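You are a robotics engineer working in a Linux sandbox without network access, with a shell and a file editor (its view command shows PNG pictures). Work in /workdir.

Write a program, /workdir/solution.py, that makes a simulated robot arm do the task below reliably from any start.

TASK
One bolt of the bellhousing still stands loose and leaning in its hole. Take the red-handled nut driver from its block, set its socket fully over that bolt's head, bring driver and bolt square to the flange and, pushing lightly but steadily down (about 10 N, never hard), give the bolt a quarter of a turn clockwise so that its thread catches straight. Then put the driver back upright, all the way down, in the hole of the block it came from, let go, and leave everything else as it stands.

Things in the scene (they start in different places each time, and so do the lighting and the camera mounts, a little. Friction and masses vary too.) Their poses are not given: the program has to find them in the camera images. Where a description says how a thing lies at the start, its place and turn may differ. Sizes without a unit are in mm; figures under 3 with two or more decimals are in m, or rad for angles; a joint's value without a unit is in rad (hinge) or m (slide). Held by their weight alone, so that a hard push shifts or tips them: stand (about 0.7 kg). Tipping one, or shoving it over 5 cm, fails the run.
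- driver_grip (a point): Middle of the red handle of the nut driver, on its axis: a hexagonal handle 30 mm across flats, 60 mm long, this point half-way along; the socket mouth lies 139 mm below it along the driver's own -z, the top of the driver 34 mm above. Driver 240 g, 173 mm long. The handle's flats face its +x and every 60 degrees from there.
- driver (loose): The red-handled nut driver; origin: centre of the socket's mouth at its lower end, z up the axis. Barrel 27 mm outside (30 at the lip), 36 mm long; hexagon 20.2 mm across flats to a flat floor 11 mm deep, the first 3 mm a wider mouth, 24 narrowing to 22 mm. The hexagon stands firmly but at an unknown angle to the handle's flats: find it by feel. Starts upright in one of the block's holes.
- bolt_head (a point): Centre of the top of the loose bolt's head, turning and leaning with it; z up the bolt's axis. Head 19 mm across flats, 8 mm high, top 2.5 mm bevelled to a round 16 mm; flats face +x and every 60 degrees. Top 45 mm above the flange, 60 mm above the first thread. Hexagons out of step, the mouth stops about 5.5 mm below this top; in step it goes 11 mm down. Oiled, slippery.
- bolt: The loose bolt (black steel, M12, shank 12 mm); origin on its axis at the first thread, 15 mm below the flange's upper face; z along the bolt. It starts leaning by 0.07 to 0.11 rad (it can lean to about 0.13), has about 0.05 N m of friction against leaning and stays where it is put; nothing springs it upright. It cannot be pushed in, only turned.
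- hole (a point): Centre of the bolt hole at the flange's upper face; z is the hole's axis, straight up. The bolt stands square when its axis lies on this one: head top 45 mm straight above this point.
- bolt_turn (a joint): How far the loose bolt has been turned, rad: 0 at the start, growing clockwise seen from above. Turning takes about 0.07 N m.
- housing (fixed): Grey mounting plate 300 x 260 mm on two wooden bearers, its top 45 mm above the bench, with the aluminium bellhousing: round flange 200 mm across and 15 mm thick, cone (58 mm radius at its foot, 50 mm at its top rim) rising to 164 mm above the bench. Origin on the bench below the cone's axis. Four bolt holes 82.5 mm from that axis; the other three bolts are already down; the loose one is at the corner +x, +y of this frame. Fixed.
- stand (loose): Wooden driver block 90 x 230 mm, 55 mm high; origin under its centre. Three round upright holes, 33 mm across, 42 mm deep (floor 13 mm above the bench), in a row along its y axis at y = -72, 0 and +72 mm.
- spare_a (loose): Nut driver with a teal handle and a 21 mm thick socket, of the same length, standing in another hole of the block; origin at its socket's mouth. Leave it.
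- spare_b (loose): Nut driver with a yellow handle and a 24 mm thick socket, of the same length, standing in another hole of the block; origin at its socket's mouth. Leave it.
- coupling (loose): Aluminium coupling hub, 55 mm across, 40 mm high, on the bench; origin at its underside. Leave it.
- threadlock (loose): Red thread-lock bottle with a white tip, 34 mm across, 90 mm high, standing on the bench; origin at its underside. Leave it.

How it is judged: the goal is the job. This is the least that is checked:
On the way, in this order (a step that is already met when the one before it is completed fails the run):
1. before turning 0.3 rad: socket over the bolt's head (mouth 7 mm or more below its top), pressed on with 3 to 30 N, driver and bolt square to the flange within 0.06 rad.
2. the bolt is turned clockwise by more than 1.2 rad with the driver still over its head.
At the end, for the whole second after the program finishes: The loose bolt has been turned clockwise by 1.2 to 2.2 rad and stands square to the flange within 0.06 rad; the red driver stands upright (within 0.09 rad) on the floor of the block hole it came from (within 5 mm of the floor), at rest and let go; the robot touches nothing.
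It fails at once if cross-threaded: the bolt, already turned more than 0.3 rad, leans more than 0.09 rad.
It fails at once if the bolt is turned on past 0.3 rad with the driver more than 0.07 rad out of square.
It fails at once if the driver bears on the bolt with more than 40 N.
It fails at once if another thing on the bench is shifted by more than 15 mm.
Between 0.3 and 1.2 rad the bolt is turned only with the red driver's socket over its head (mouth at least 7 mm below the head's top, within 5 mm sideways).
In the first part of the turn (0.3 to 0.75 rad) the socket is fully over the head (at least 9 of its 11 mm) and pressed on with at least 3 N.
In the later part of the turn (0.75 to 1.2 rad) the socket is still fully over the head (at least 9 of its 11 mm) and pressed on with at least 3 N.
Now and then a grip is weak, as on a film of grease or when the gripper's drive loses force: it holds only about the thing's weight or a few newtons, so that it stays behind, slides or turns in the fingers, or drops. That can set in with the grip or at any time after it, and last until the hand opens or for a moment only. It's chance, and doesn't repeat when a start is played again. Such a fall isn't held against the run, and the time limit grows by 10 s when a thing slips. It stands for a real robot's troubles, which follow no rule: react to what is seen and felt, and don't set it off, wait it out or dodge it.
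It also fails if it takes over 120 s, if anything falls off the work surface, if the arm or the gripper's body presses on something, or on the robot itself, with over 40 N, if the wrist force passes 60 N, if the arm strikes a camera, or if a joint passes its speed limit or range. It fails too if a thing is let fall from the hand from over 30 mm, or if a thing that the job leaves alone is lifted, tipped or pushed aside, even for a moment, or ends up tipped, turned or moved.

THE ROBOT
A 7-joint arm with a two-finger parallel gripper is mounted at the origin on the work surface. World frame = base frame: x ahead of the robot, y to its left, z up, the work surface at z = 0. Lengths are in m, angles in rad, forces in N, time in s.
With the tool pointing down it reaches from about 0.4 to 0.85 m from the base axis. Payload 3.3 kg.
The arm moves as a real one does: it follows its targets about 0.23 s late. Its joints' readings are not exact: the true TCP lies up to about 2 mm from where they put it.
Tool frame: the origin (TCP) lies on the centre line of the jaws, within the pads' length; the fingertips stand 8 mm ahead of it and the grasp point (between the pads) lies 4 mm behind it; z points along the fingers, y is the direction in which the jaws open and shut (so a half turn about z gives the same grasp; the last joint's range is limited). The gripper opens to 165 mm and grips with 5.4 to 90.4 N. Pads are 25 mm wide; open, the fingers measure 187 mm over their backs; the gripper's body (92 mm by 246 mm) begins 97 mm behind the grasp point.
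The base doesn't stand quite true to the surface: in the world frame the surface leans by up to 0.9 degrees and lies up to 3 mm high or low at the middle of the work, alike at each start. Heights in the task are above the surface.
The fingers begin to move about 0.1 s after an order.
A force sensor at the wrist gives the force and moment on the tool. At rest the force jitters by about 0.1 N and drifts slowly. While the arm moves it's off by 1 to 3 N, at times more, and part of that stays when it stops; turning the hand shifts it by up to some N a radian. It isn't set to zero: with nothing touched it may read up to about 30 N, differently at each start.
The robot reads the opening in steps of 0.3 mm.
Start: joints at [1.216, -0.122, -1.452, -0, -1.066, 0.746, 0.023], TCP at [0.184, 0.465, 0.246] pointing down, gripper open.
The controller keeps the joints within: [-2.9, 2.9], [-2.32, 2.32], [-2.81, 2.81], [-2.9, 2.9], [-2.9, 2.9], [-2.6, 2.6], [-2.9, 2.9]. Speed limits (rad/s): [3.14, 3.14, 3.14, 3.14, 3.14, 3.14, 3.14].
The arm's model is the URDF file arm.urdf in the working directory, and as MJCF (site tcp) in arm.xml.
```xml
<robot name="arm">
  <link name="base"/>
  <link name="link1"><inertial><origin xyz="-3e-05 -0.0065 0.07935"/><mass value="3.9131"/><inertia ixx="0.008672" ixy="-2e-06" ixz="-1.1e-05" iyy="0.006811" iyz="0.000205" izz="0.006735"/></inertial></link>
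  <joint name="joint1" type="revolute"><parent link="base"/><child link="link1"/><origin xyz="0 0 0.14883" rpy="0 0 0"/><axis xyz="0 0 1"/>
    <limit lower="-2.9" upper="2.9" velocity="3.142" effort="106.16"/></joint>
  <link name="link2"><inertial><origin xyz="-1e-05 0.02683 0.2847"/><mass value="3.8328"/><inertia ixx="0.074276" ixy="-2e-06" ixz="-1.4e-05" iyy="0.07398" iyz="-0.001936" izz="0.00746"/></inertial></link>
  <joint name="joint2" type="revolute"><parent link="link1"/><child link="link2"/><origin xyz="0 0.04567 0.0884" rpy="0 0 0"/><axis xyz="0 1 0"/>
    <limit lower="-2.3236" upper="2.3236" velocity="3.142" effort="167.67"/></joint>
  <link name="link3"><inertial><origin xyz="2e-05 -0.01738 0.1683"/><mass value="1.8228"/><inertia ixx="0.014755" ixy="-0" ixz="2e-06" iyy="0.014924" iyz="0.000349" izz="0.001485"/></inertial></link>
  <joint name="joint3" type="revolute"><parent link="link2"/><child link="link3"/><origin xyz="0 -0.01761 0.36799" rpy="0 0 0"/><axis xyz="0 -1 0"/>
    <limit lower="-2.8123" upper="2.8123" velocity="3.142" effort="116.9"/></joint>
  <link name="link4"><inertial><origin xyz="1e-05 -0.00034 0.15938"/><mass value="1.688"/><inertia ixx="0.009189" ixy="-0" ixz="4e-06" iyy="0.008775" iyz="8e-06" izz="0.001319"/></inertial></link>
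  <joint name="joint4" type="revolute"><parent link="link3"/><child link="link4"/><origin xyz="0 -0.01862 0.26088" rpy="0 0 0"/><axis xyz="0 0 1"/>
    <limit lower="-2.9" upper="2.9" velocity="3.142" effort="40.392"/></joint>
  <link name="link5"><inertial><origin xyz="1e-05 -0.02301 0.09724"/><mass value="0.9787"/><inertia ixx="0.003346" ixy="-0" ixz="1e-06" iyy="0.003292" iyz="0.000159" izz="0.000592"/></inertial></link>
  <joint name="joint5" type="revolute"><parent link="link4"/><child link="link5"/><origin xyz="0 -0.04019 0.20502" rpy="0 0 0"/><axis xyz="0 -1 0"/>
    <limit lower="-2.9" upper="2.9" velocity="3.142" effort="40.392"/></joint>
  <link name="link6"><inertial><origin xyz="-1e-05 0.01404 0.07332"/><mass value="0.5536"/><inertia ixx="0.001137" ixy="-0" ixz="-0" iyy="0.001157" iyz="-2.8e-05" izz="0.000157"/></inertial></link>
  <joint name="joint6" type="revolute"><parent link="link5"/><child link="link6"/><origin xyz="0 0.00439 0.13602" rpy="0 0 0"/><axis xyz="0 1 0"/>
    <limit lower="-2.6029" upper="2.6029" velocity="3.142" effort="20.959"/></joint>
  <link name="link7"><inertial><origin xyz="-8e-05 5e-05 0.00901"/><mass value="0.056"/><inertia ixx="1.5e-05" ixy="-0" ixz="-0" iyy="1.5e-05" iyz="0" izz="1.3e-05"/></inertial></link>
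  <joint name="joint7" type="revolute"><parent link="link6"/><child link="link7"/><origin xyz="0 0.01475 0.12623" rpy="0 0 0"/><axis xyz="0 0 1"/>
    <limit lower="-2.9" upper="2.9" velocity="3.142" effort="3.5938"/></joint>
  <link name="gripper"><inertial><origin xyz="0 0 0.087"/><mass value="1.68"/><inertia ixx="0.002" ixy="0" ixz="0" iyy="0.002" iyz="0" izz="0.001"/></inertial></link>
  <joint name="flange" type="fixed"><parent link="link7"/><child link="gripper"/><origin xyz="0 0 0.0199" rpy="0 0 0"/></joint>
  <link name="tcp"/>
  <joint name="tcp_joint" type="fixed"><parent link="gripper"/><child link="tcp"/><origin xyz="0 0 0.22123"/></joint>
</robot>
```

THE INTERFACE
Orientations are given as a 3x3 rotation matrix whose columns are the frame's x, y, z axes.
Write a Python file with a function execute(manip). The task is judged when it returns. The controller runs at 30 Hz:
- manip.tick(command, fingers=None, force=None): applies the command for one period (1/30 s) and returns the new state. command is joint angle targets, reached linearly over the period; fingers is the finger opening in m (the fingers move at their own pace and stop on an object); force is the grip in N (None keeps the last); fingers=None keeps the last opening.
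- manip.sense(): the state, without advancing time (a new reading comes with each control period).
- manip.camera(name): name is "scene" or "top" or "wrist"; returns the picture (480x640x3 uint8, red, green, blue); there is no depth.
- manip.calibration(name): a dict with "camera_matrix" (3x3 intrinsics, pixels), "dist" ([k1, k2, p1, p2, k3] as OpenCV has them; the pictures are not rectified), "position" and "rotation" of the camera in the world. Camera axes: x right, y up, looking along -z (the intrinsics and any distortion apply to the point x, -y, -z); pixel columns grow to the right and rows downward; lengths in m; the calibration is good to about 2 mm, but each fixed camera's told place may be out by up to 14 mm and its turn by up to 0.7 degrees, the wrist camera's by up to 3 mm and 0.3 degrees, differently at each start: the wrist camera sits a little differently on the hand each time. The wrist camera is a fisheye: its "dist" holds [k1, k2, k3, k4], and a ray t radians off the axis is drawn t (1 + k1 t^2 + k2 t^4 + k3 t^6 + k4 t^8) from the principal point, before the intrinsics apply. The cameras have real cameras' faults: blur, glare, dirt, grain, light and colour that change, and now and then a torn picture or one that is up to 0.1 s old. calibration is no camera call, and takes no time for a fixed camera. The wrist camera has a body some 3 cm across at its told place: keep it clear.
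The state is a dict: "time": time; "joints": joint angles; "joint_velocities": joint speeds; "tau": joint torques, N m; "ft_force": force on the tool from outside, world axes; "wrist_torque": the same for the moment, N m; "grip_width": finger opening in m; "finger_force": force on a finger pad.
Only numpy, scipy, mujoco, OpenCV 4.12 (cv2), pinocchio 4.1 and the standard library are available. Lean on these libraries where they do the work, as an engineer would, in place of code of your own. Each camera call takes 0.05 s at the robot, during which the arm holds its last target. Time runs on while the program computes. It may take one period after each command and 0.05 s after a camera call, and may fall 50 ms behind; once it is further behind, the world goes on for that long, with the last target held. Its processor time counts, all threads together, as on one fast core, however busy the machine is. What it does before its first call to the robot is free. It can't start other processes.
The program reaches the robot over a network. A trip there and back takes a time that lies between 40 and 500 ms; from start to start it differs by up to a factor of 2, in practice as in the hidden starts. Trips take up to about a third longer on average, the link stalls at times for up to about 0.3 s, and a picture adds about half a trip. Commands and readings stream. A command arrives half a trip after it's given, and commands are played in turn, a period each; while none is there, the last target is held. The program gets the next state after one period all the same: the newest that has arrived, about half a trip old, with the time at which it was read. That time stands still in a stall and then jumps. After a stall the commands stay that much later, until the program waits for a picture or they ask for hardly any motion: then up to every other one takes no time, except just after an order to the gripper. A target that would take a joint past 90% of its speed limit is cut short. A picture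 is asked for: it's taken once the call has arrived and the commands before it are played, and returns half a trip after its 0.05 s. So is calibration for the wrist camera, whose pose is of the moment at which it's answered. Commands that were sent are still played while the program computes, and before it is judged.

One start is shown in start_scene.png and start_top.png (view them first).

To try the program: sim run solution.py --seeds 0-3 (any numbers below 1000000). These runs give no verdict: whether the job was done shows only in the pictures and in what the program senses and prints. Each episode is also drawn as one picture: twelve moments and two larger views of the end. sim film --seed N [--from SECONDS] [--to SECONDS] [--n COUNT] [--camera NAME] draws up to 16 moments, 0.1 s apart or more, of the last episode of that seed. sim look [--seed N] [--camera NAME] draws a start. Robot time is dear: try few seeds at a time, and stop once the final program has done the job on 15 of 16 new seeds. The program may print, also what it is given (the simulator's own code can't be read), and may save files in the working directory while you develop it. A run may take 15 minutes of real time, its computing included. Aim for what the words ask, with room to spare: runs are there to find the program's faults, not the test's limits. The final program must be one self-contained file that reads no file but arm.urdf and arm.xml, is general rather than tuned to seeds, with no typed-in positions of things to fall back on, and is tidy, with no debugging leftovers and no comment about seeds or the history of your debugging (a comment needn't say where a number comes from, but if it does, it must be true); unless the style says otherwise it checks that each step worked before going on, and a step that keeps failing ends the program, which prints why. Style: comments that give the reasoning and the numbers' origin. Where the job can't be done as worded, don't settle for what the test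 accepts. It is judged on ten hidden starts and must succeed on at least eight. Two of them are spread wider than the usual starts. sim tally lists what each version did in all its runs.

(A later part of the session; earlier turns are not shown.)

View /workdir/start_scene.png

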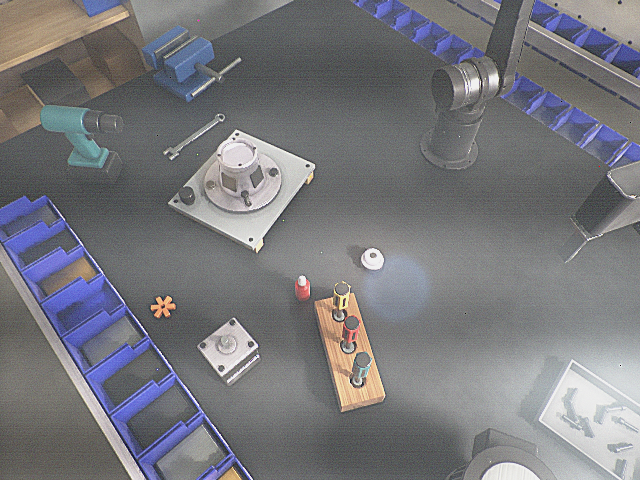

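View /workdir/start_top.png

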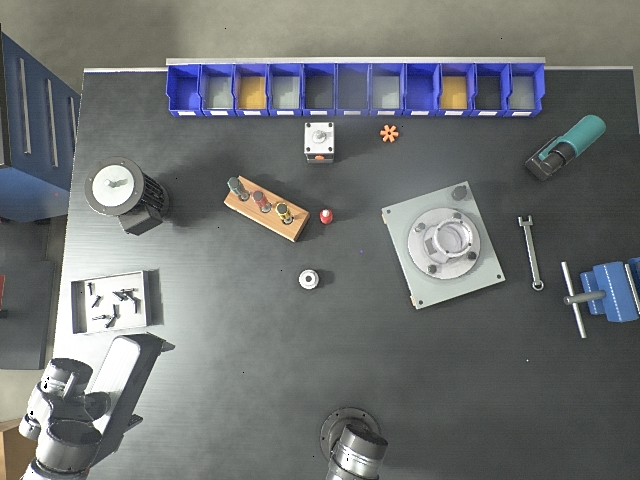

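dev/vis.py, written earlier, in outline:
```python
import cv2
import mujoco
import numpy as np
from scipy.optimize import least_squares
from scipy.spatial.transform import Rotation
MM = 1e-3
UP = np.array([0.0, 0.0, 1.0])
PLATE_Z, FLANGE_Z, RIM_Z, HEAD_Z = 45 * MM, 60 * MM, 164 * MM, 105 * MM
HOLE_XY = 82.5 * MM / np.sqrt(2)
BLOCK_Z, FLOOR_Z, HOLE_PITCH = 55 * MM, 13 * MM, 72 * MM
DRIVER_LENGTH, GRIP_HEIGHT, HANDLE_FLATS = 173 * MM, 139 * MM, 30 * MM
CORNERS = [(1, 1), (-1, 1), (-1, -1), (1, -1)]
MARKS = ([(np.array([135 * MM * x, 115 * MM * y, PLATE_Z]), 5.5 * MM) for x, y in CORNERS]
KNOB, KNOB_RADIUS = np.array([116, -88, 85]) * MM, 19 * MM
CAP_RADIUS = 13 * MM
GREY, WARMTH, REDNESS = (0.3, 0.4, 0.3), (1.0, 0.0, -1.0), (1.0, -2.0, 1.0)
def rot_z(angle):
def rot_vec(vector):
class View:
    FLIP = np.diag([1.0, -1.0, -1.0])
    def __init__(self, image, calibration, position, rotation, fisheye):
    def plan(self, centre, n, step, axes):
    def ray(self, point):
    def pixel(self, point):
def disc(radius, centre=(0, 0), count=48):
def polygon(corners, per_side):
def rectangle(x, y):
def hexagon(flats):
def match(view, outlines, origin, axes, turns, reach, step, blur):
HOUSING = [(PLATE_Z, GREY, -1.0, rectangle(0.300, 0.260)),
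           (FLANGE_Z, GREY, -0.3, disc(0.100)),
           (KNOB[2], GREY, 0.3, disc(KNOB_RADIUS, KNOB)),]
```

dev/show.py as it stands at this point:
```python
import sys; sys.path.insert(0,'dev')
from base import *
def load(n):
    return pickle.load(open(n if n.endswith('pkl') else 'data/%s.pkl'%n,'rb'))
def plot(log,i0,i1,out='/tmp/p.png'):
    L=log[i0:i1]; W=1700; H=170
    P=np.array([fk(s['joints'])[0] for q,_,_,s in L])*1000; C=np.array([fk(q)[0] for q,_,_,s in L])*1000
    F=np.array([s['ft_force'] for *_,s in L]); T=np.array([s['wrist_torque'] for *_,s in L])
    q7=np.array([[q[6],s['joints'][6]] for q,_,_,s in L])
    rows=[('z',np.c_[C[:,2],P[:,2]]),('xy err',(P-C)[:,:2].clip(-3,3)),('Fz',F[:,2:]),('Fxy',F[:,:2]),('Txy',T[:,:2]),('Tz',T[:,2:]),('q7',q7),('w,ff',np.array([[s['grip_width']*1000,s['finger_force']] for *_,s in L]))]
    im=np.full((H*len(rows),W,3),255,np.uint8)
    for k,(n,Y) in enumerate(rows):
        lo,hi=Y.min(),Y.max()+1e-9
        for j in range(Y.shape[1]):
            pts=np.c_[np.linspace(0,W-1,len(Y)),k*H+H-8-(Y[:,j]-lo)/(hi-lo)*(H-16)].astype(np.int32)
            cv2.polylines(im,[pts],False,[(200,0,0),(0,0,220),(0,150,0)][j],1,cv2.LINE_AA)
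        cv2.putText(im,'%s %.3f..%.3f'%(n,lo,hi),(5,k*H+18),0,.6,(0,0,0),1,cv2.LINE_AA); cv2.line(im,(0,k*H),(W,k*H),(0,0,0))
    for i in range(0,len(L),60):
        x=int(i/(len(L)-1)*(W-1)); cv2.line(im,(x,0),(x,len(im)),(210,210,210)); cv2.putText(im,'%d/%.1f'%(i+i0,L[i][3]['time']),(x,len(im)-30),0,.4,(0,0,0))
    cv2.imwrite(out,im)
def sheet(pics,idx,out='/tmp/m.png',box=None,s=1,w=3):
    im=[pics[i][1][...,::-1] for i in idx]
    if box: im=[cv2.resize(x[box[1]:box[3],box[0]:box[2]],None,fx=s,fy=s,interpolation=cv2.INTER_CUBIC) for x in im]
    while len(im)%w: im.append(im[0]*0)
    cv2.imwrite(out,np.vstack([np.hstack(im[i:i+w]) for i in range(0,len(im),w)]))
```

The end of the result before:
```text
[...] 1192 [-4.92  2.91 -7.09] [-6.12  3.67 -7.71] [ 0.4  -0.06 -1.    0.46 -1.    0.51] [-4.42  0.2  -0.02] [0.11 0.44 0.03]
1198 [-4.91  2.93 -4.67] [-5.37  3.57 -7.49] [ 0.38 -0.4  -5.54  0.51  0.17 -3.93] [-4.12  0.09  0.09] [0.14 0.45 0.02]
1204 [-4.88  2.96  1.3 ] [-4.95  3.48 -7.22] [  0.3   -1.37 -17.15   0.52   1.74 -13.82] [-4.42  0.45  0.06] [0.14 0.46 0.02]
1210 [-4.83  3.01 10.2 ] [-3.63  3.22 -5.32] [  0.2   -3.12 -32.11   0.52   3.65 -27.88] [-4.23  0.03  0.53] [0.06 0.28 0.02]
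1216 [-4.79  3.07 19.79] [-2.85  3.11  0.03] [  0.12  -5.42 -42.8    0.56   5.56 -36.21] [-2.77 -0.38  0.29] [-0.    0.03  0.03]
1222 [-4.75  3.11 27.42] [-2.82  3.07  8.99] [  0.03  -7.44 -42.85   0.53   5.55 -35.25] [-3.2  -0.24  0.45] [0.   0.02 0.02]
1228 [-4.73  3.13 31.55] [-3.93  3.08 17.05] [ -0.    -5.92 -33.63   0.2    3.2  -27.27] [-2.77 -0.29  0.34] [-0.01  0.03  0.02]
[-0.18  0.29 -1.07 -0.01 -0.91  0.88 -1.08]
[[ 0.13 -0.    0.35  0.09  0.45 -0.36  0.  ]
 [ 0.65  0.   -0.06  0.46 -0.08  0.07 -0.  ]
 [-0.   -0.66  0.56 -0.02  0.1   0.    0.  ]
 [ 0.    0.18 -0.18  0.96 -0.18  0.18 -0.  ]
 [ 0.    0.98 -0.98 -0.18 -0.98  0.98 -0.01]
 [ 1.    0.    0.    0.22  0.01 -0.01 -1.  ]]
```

```bash
cd /workdir; cat > /tmp/t.py <<'E'
import sys; sys.path.insert(0,'dev')
from show import *
c,p,l=load('e1_3583743')
def grav(q): D.qpos[:]=q; D.qvel[:]=0; mujoco.mj_forward(M,D); return D.qfrc_bias.copy()
G=np.array([s['tau']-grav(s['joints']) for *_,s in l]); E=np.array([q-s['joints'] for q,_,_,s in l])*1000; V=np.array([s['joint_velocities'] for *_,s in l])
i0,i1=560,1260; W=1800;H=210
im=np.full((H*6,W,3),255,np.uint8)
for j in range(6):
    for Y,col,k in ((G[i0:i1,j],(200,0,0),0),(E[i0:i1,j].clip(-11,11),(0,0,220),1)):
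        lo,hi=Y.min(),Y.max(); hi=max(hi,-lo); lo=-hi
        pts=np.c_[np.linspace(0,W-1,len(Y)),j*H+H-8-(Y-lo)/(hi-lo)*(H-16)].astype(np.int32); cv2.polylines(im,[pts],False,col,1,cv2.LINE_AA)
        cv2.putText(im,'j%d %s +-%.2f'%(j+1,['tau','err'][k],hi),(5+300*k,j*H+18),0,.6,col,1,cv2.LINE_AA)
    cv2.line(im,(0,j*H+H//2),(W,j*H+H//2),(180,180,180)); cv2.line(im,(0,j*H),(W,j*H),(0,0,0))
for i in range(i0,i1,30):
    x=int((i-i0)/(i1-i0-1)*(W-1)); cv2.line(im,(x,0),(x,len(im)),(220,220,220)); cv2.putText(im,str(i),(x,len(im)-10),0,.4,(0,0,0))
cv2.imwrite('/tmp/p.png',im)
E
python3 /tmp/t.py
```

View /tmp/p.png

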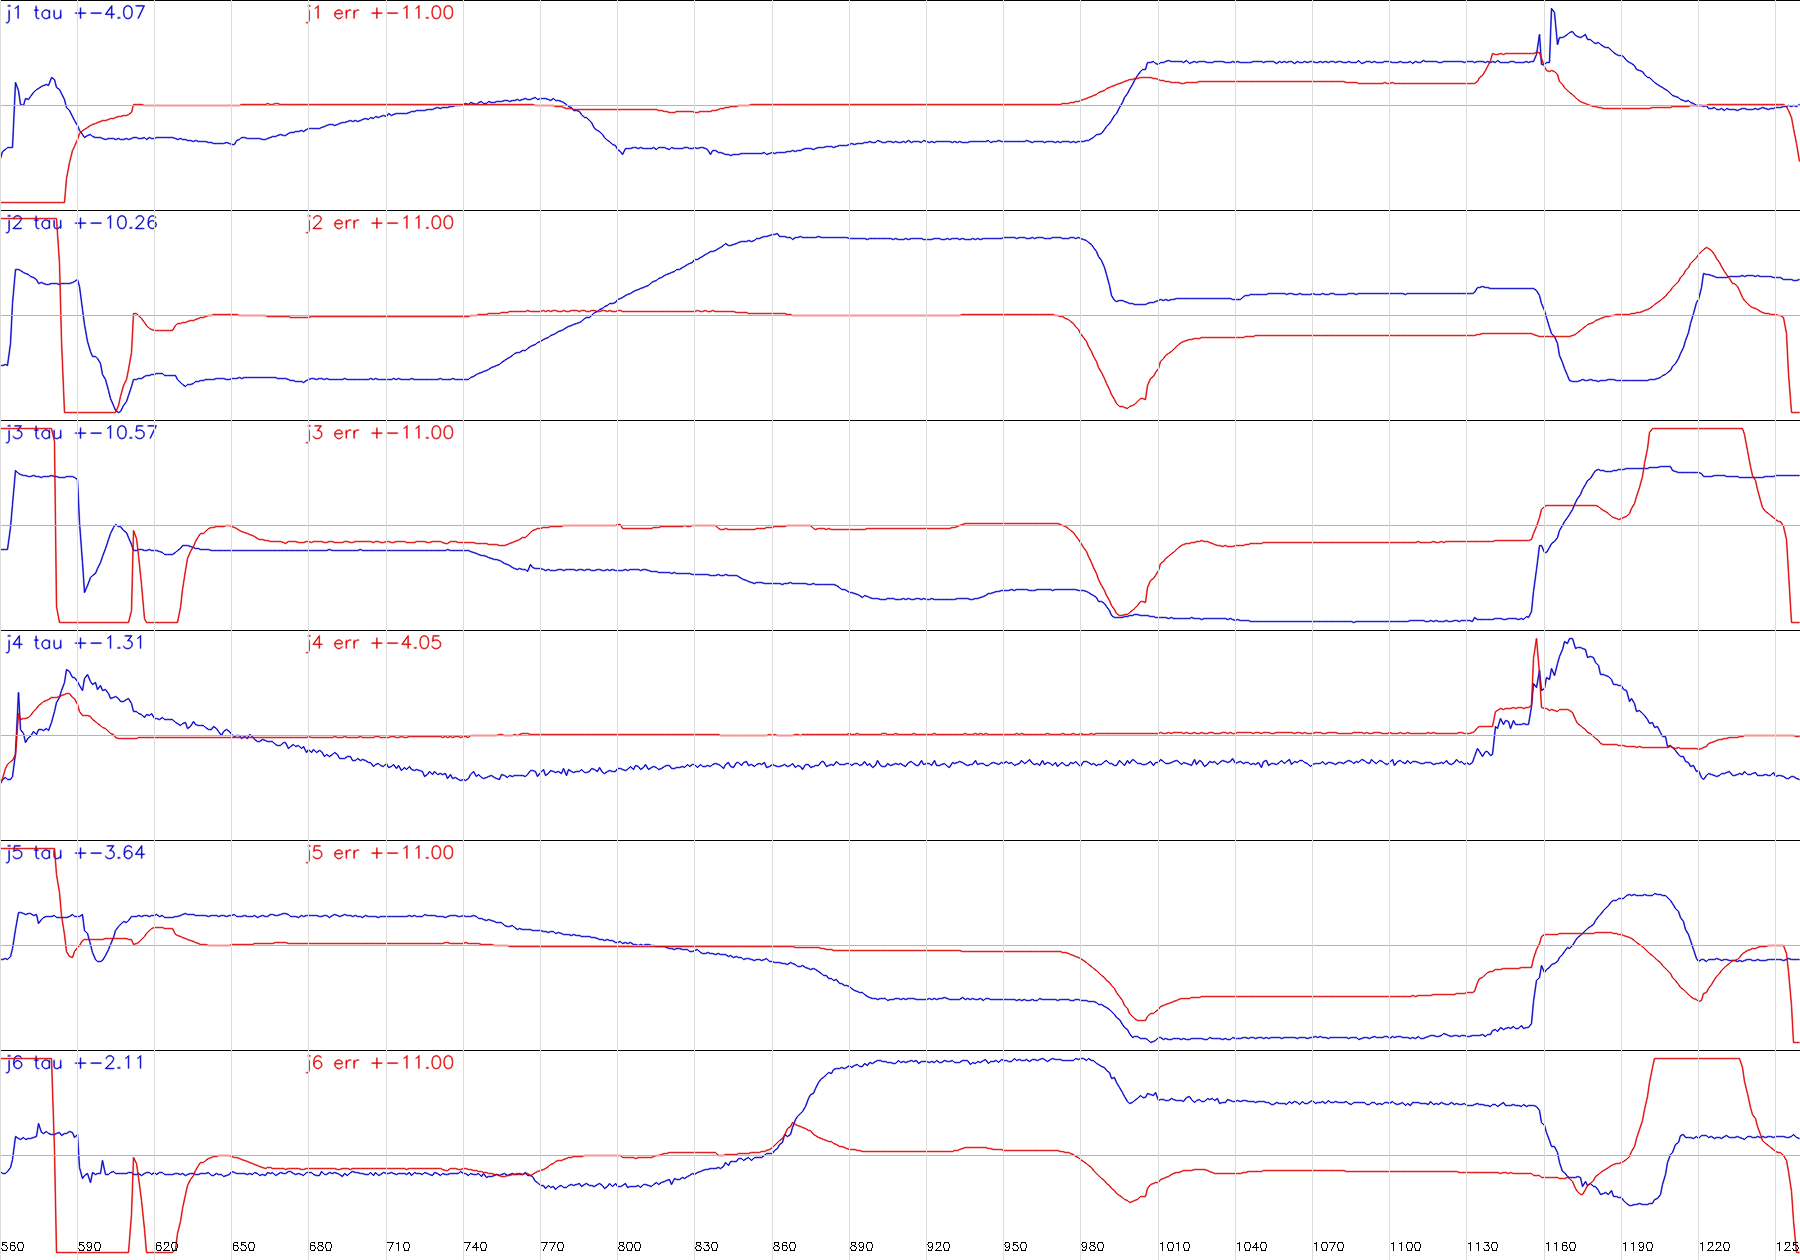

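```bash
cd /workdir; cat > /tmp/t.py <<'E'
import sys; sys.path.insert(0,'dev')
from show import *
from vis import *
c,p,l=load('e1_3583743')
cal,st=c['wrist']; P,R=fk(st['joints']); m0=R.T@(cal['position']-P)+[-0.0009,-0.0016,0.0007]; m1=R.T@cal['rotation']@rot_vec([0.0008,-0.0013,-0.0003])
DOWN=np.diag([1.,-1,-1]); rows=[]
for i in (7,9,10,14):
    v=View(p[i][1],cal,m0,m1,True); r=[]
    for h in (.173,.109,.036):
        pl=v.plan(np.array([0,0,.135-h]),150,.0002,DOWN)
        red=np.dstack([pl@np.float32(REDNESS)*1.3+50]*3)
        for a in (pl,red):
            a=a.clip(0,255).astype(np.uint8)[...,::-1].copy()
            pts=disc(.013)[0] if h!=.109 else hexagon(.03)[0]@rot_z(np.pi/6)[:2,:2].T
            for x in pts[::2]: cv2.circle(a,tuple(np.rint(x/.0002+150).astype(int)),1,(0,255,0),-1)
            r.append(a)
    rows.append(np.hstack(r))
cv2.imwrite('/tmp/m.png',np.vstack(rows))
E
python3 /tmp/t.py
for s in $(seq 7 30); do sim look --seed $s --camera top; sim look --seed $s --camera scene; done | tail -1
```

View /tmp/m.png

```text
picture: /workdir/pics/look_55.png
```

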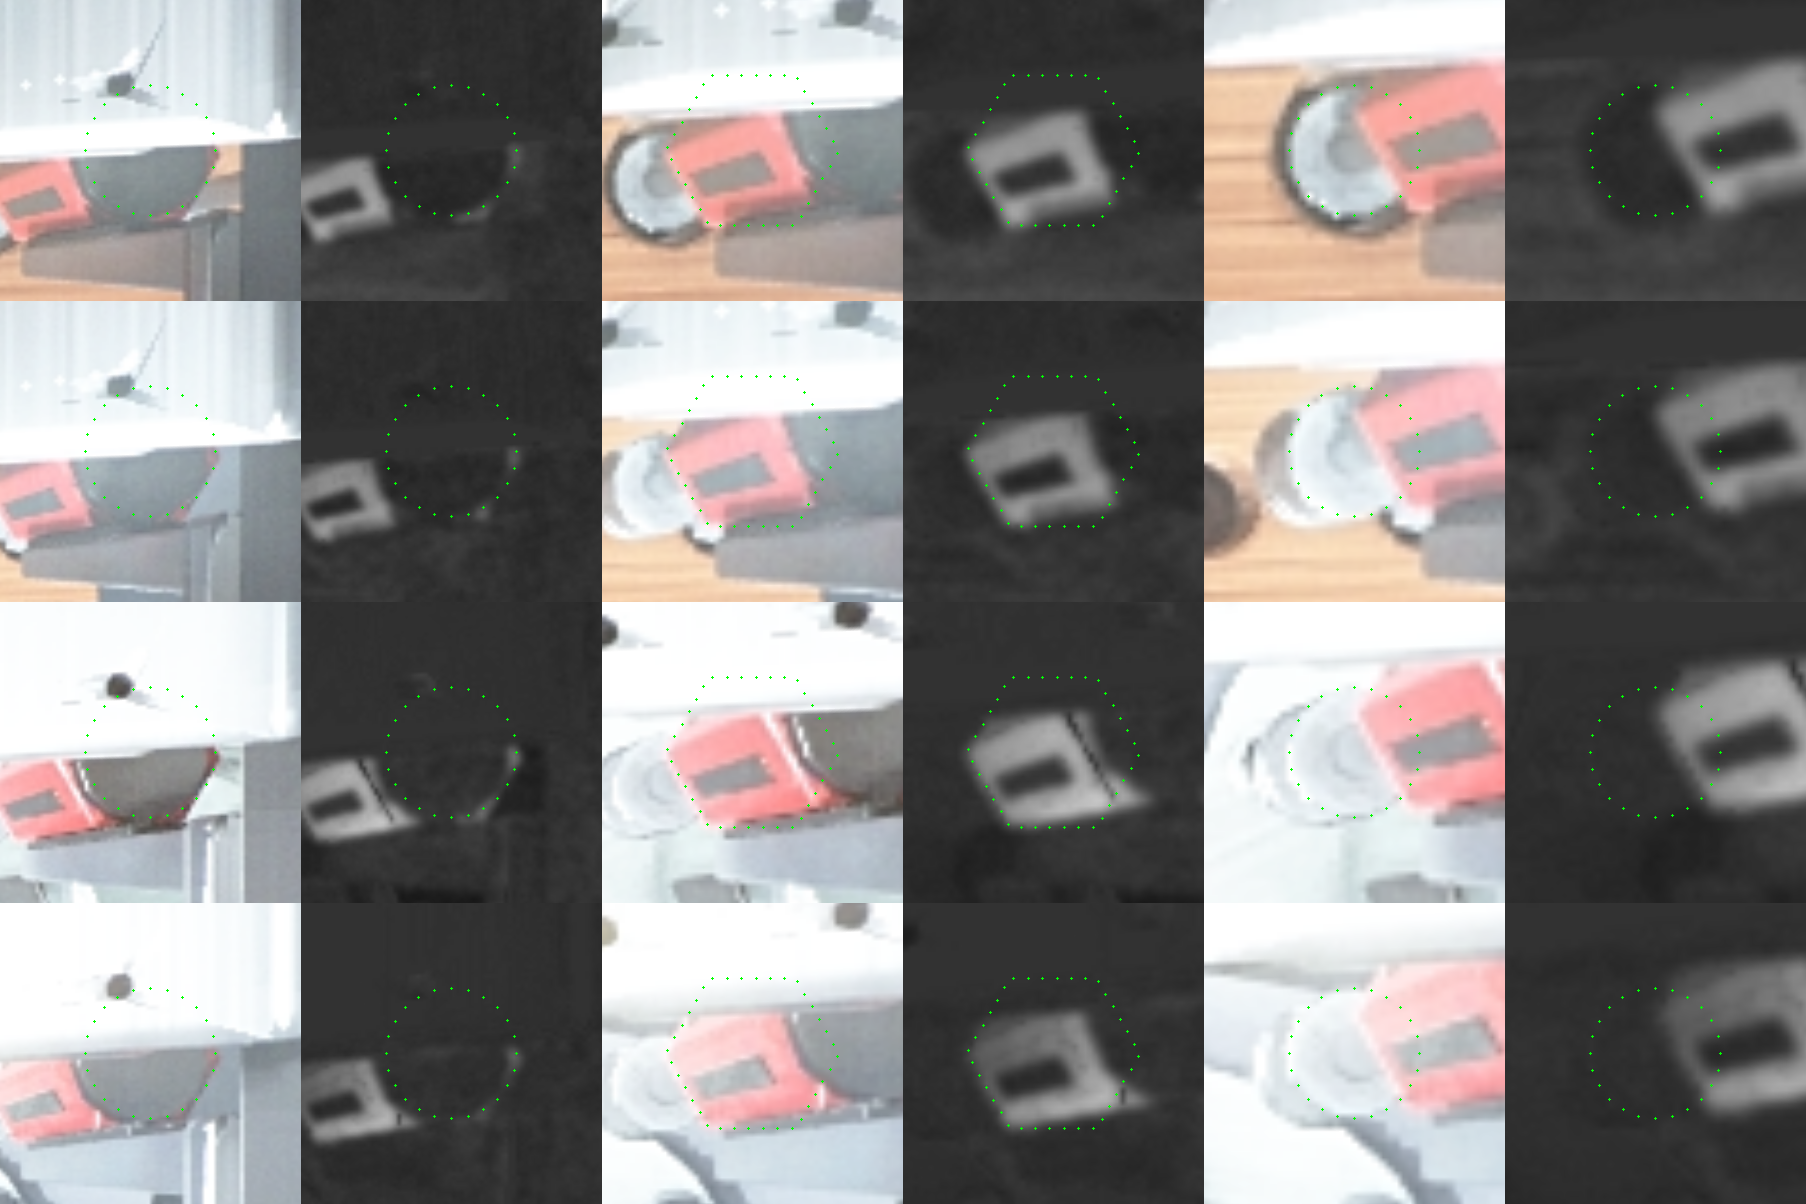

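```bash
cd /workdir; cat > /tmp/t.py <<'E'
import sys; sys.path.insert(0,'dev')
from show import *
from vis import *
c,p,l=load('e1_3583743')
cal,st=c['wrist']; P,R=fk(st['joints']); m0=R.T@(cal['position']-P)+[-0.0009,-0.0016,0.0007]; m1=R.T@cal['rotation']@rot_vec([0.0008,-0.0013,-0.0003])
DOWN=np.diag([1.,-1,-1]); r=[]
nf=rot_z(np.radians(150))[:,0]; ax=DOWN@np.c_[np.cross(UP,nf),UP,nf]
for i in (7,9,10,14):
    v=View(p[i][1],cal,m0,m1,True); pl=v.plan(np.array([0,0,-.004])+.015*ax[:,2],225,.0002,ax)
    a=np.dstack([pl@np.float32(REDNESS)*1.3+50]*3).clip(0,255).astype(np.uint8)
    for k in range(25,451,50): cv2.line(a,(k,0),(k,450),(0,160,0)); cv2.line(a,(0,k),(450,k),(0,160,0))
    r.append(a)
cv2.imwrite('/tmp/m2.png',np.hstack(r))
o=pickle.load(open('data/p0_0.pkl','rb')); I=np.eye(3); out=[]
for k in range(24):
    res=[]
    for j,n in enumerate(('top','scene')):
        im=cv2.imread(f'pics/look_{8+2*k+j}.png'); c=o[n][1]; v=View(im[...,::-1],c,c['position'],c['rotation'],False)
        h=match(v,HOUSING,np.array([.55,0,0]),I,np.radians(np.arange(-180,180,6)),.55,.007,.006); b=match(v,BLOCK,np.array([.55,0,0]),I,np.radians(np.arange(-90,90,6)),.55,.007,.006)
        res+=[*h[0][:2],*h[1:],*b[0][:2],*b[1:]]
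        if j==0: out.append(cv2.resize(im[40:360],None,fx=.75,fy=.75,interpolation=cv2.INTER_AREA))
    print(k+7,np.round(res,2))
cv2.imwrite('/tmp/m.png',np.vstack([np.hstack(out[i:i+4]) for i in range(0,24,4)]))
E
python3 /tmp/t.py
```

View /tmp/m.png

View /tmp/m2.png

```text
7 [ 0.5  -0.12 -0.32  0.66  0.5   0.32 -0.21  0.85  0.51 -0.08 -0.28  0.55  0.5   0.35 -0.18  0.83]
8 [ 0.56 -0.16  0.23  0.68  0.57  0.36 -0.08  0.78  0.6  -0.14  0.31  0.42  0.57  0.35  0.05  0.74]
9 [ 0.6  -0.11  0.28  0.57  0.49  0.3   0.39  0.69  0.59 -0.11  0.24  0.52  0.52  0.3   0.35  0.71]
10 [ 0.6  -0.2  -0.4   0.63  0.47  0.27  0.31  0.89  0.55 -0.22 -0.43  0.5   0.45  0.25  0.31  0.79]
11 [ 0.45 -0.22 -0.48  0.61  1.04 -0.3  -1.57  0.67  0.47 -0.2  -0.54  0.43  0.54  0.4  -0.44  0.77]
12 [ 0.58 -0.05 -0.34  0.62  0.63  0.28 -0.58  0.86  0.58 -0.04 -0.44  0.42  0.65  0.28 -0.66  0.76]
13 [ 0.51 -0.12 -0.23  0.66  0.43  0.4  -0.2   0.8   0.54 -0.11 -0.21  0.41  0.44  0.38 -0.21  0.74]
14 [ 0.5  -0.27  0.32  0.66  0.66  0.34 -0.39  0.79  0.47 -0.28  0.31  0.48  0.63  0.32 -0.37  0.52]
15 [ 0.63 -0.03 -0.51  0.63  0.49  0.25 -0.24  0.86  0.62 -0.02 -0.51  0.61  0.49  0.25 -0.28  0.82]
16 [ 0.58 -0.18 -0.17  0.62  0.6   0.33  0.06  0.79  0.59 -0.15 -0.19  0.48  0.63  0.35  0.11  0.84]
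17 [ 0.61 -0.23 -0.19  0.64  0.49  0.33  0.07  0.85  0.64 -0.2  -0.1   0.48  0.5   0.33  0.09  0.74]
18 [ 0.5  -0.19 -0.45  0.56  0.52  0.39  0.    0.76  0.5  -0.16 -0.46  0.42  0.51  0.41  0.11  0.81]
19 [ 0.57 -0.12 -0.45  0.61  0.52  0.3  -0.46  0.86  0.59 -0.12 -0.46  0.44  0.54  0.29 -0.44  0.77]
20 [ 0.48 -0.26  0.01  0.65  0.5   0.34 -0.07  0.84  0.46 -0.28  0.03  0.55  0.49  0.31  0.01  0.85]
21 [ 0.57 -0.18 -0.42  0.64  0.42  0.29 -0.59  0.85  0.58 -0.21 -0.42  0.51  0.44  0.25 -0.59  0.78]
22 [ 0.51 -0.19  0.13  0.61  0.53  0.46  0.65  0.82  0.5  -0.13 -3.02  0.36  0.56  0.47  0.59  0.8 ]
23 [ 0.54 -0.19 -0.43  0.62  0.5   0.39 -0.2   0.82  0.56 -0.17 -0.46  0.41  0.52  0.4  -0.17  0.82]
24 [ 0.58 -0.16 -0.03  0.64  0.45  0.24 -0.14  0.85  0.59 -0.12 -0.03  0.57  0.46  0.26 -0.18  0.79]
25 [ 0.63 -0.22 -0.12  0.63  0.56  0.41 -0.12  0.82  0.61 -0.21 -0.22  0.38  0.59  0.41 -0.18  0.78]
26 [ 0.57 -0.21  0.19  0.63  0.51  0.45 -0.06  0.83  0.58 -0.16  0.21  0.52  0.51  0.48 -0.01  0.83]
27 [ 0.48 -0.28 -0.21  0.63  0.5   0.37  0.31  0.81  0.48 -0.22  2.95  0.32  1.    0.02 -0.08  0.62]
28 [ 0.55 -0.02 -0.49  0.65  0.54  0.42  0.37  0.77  0.6  -0.01 -0.51  0.49  0.59  0.43  0.4   0.83]
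29 [ 0.42 -0.09 -0.22  0.68  0.39  0.29  0.03  0.8   0.44 -0.03 -0.25  0.41  0.43  0.33 -0.01  0.8 ]
30 [ 0.41 -0.14  0.1   0.71  0.53  0.3  -0.34  0.86  0.45 -0.13  0.07  0.51  0.58  0.3  -0.38  0.77]
```

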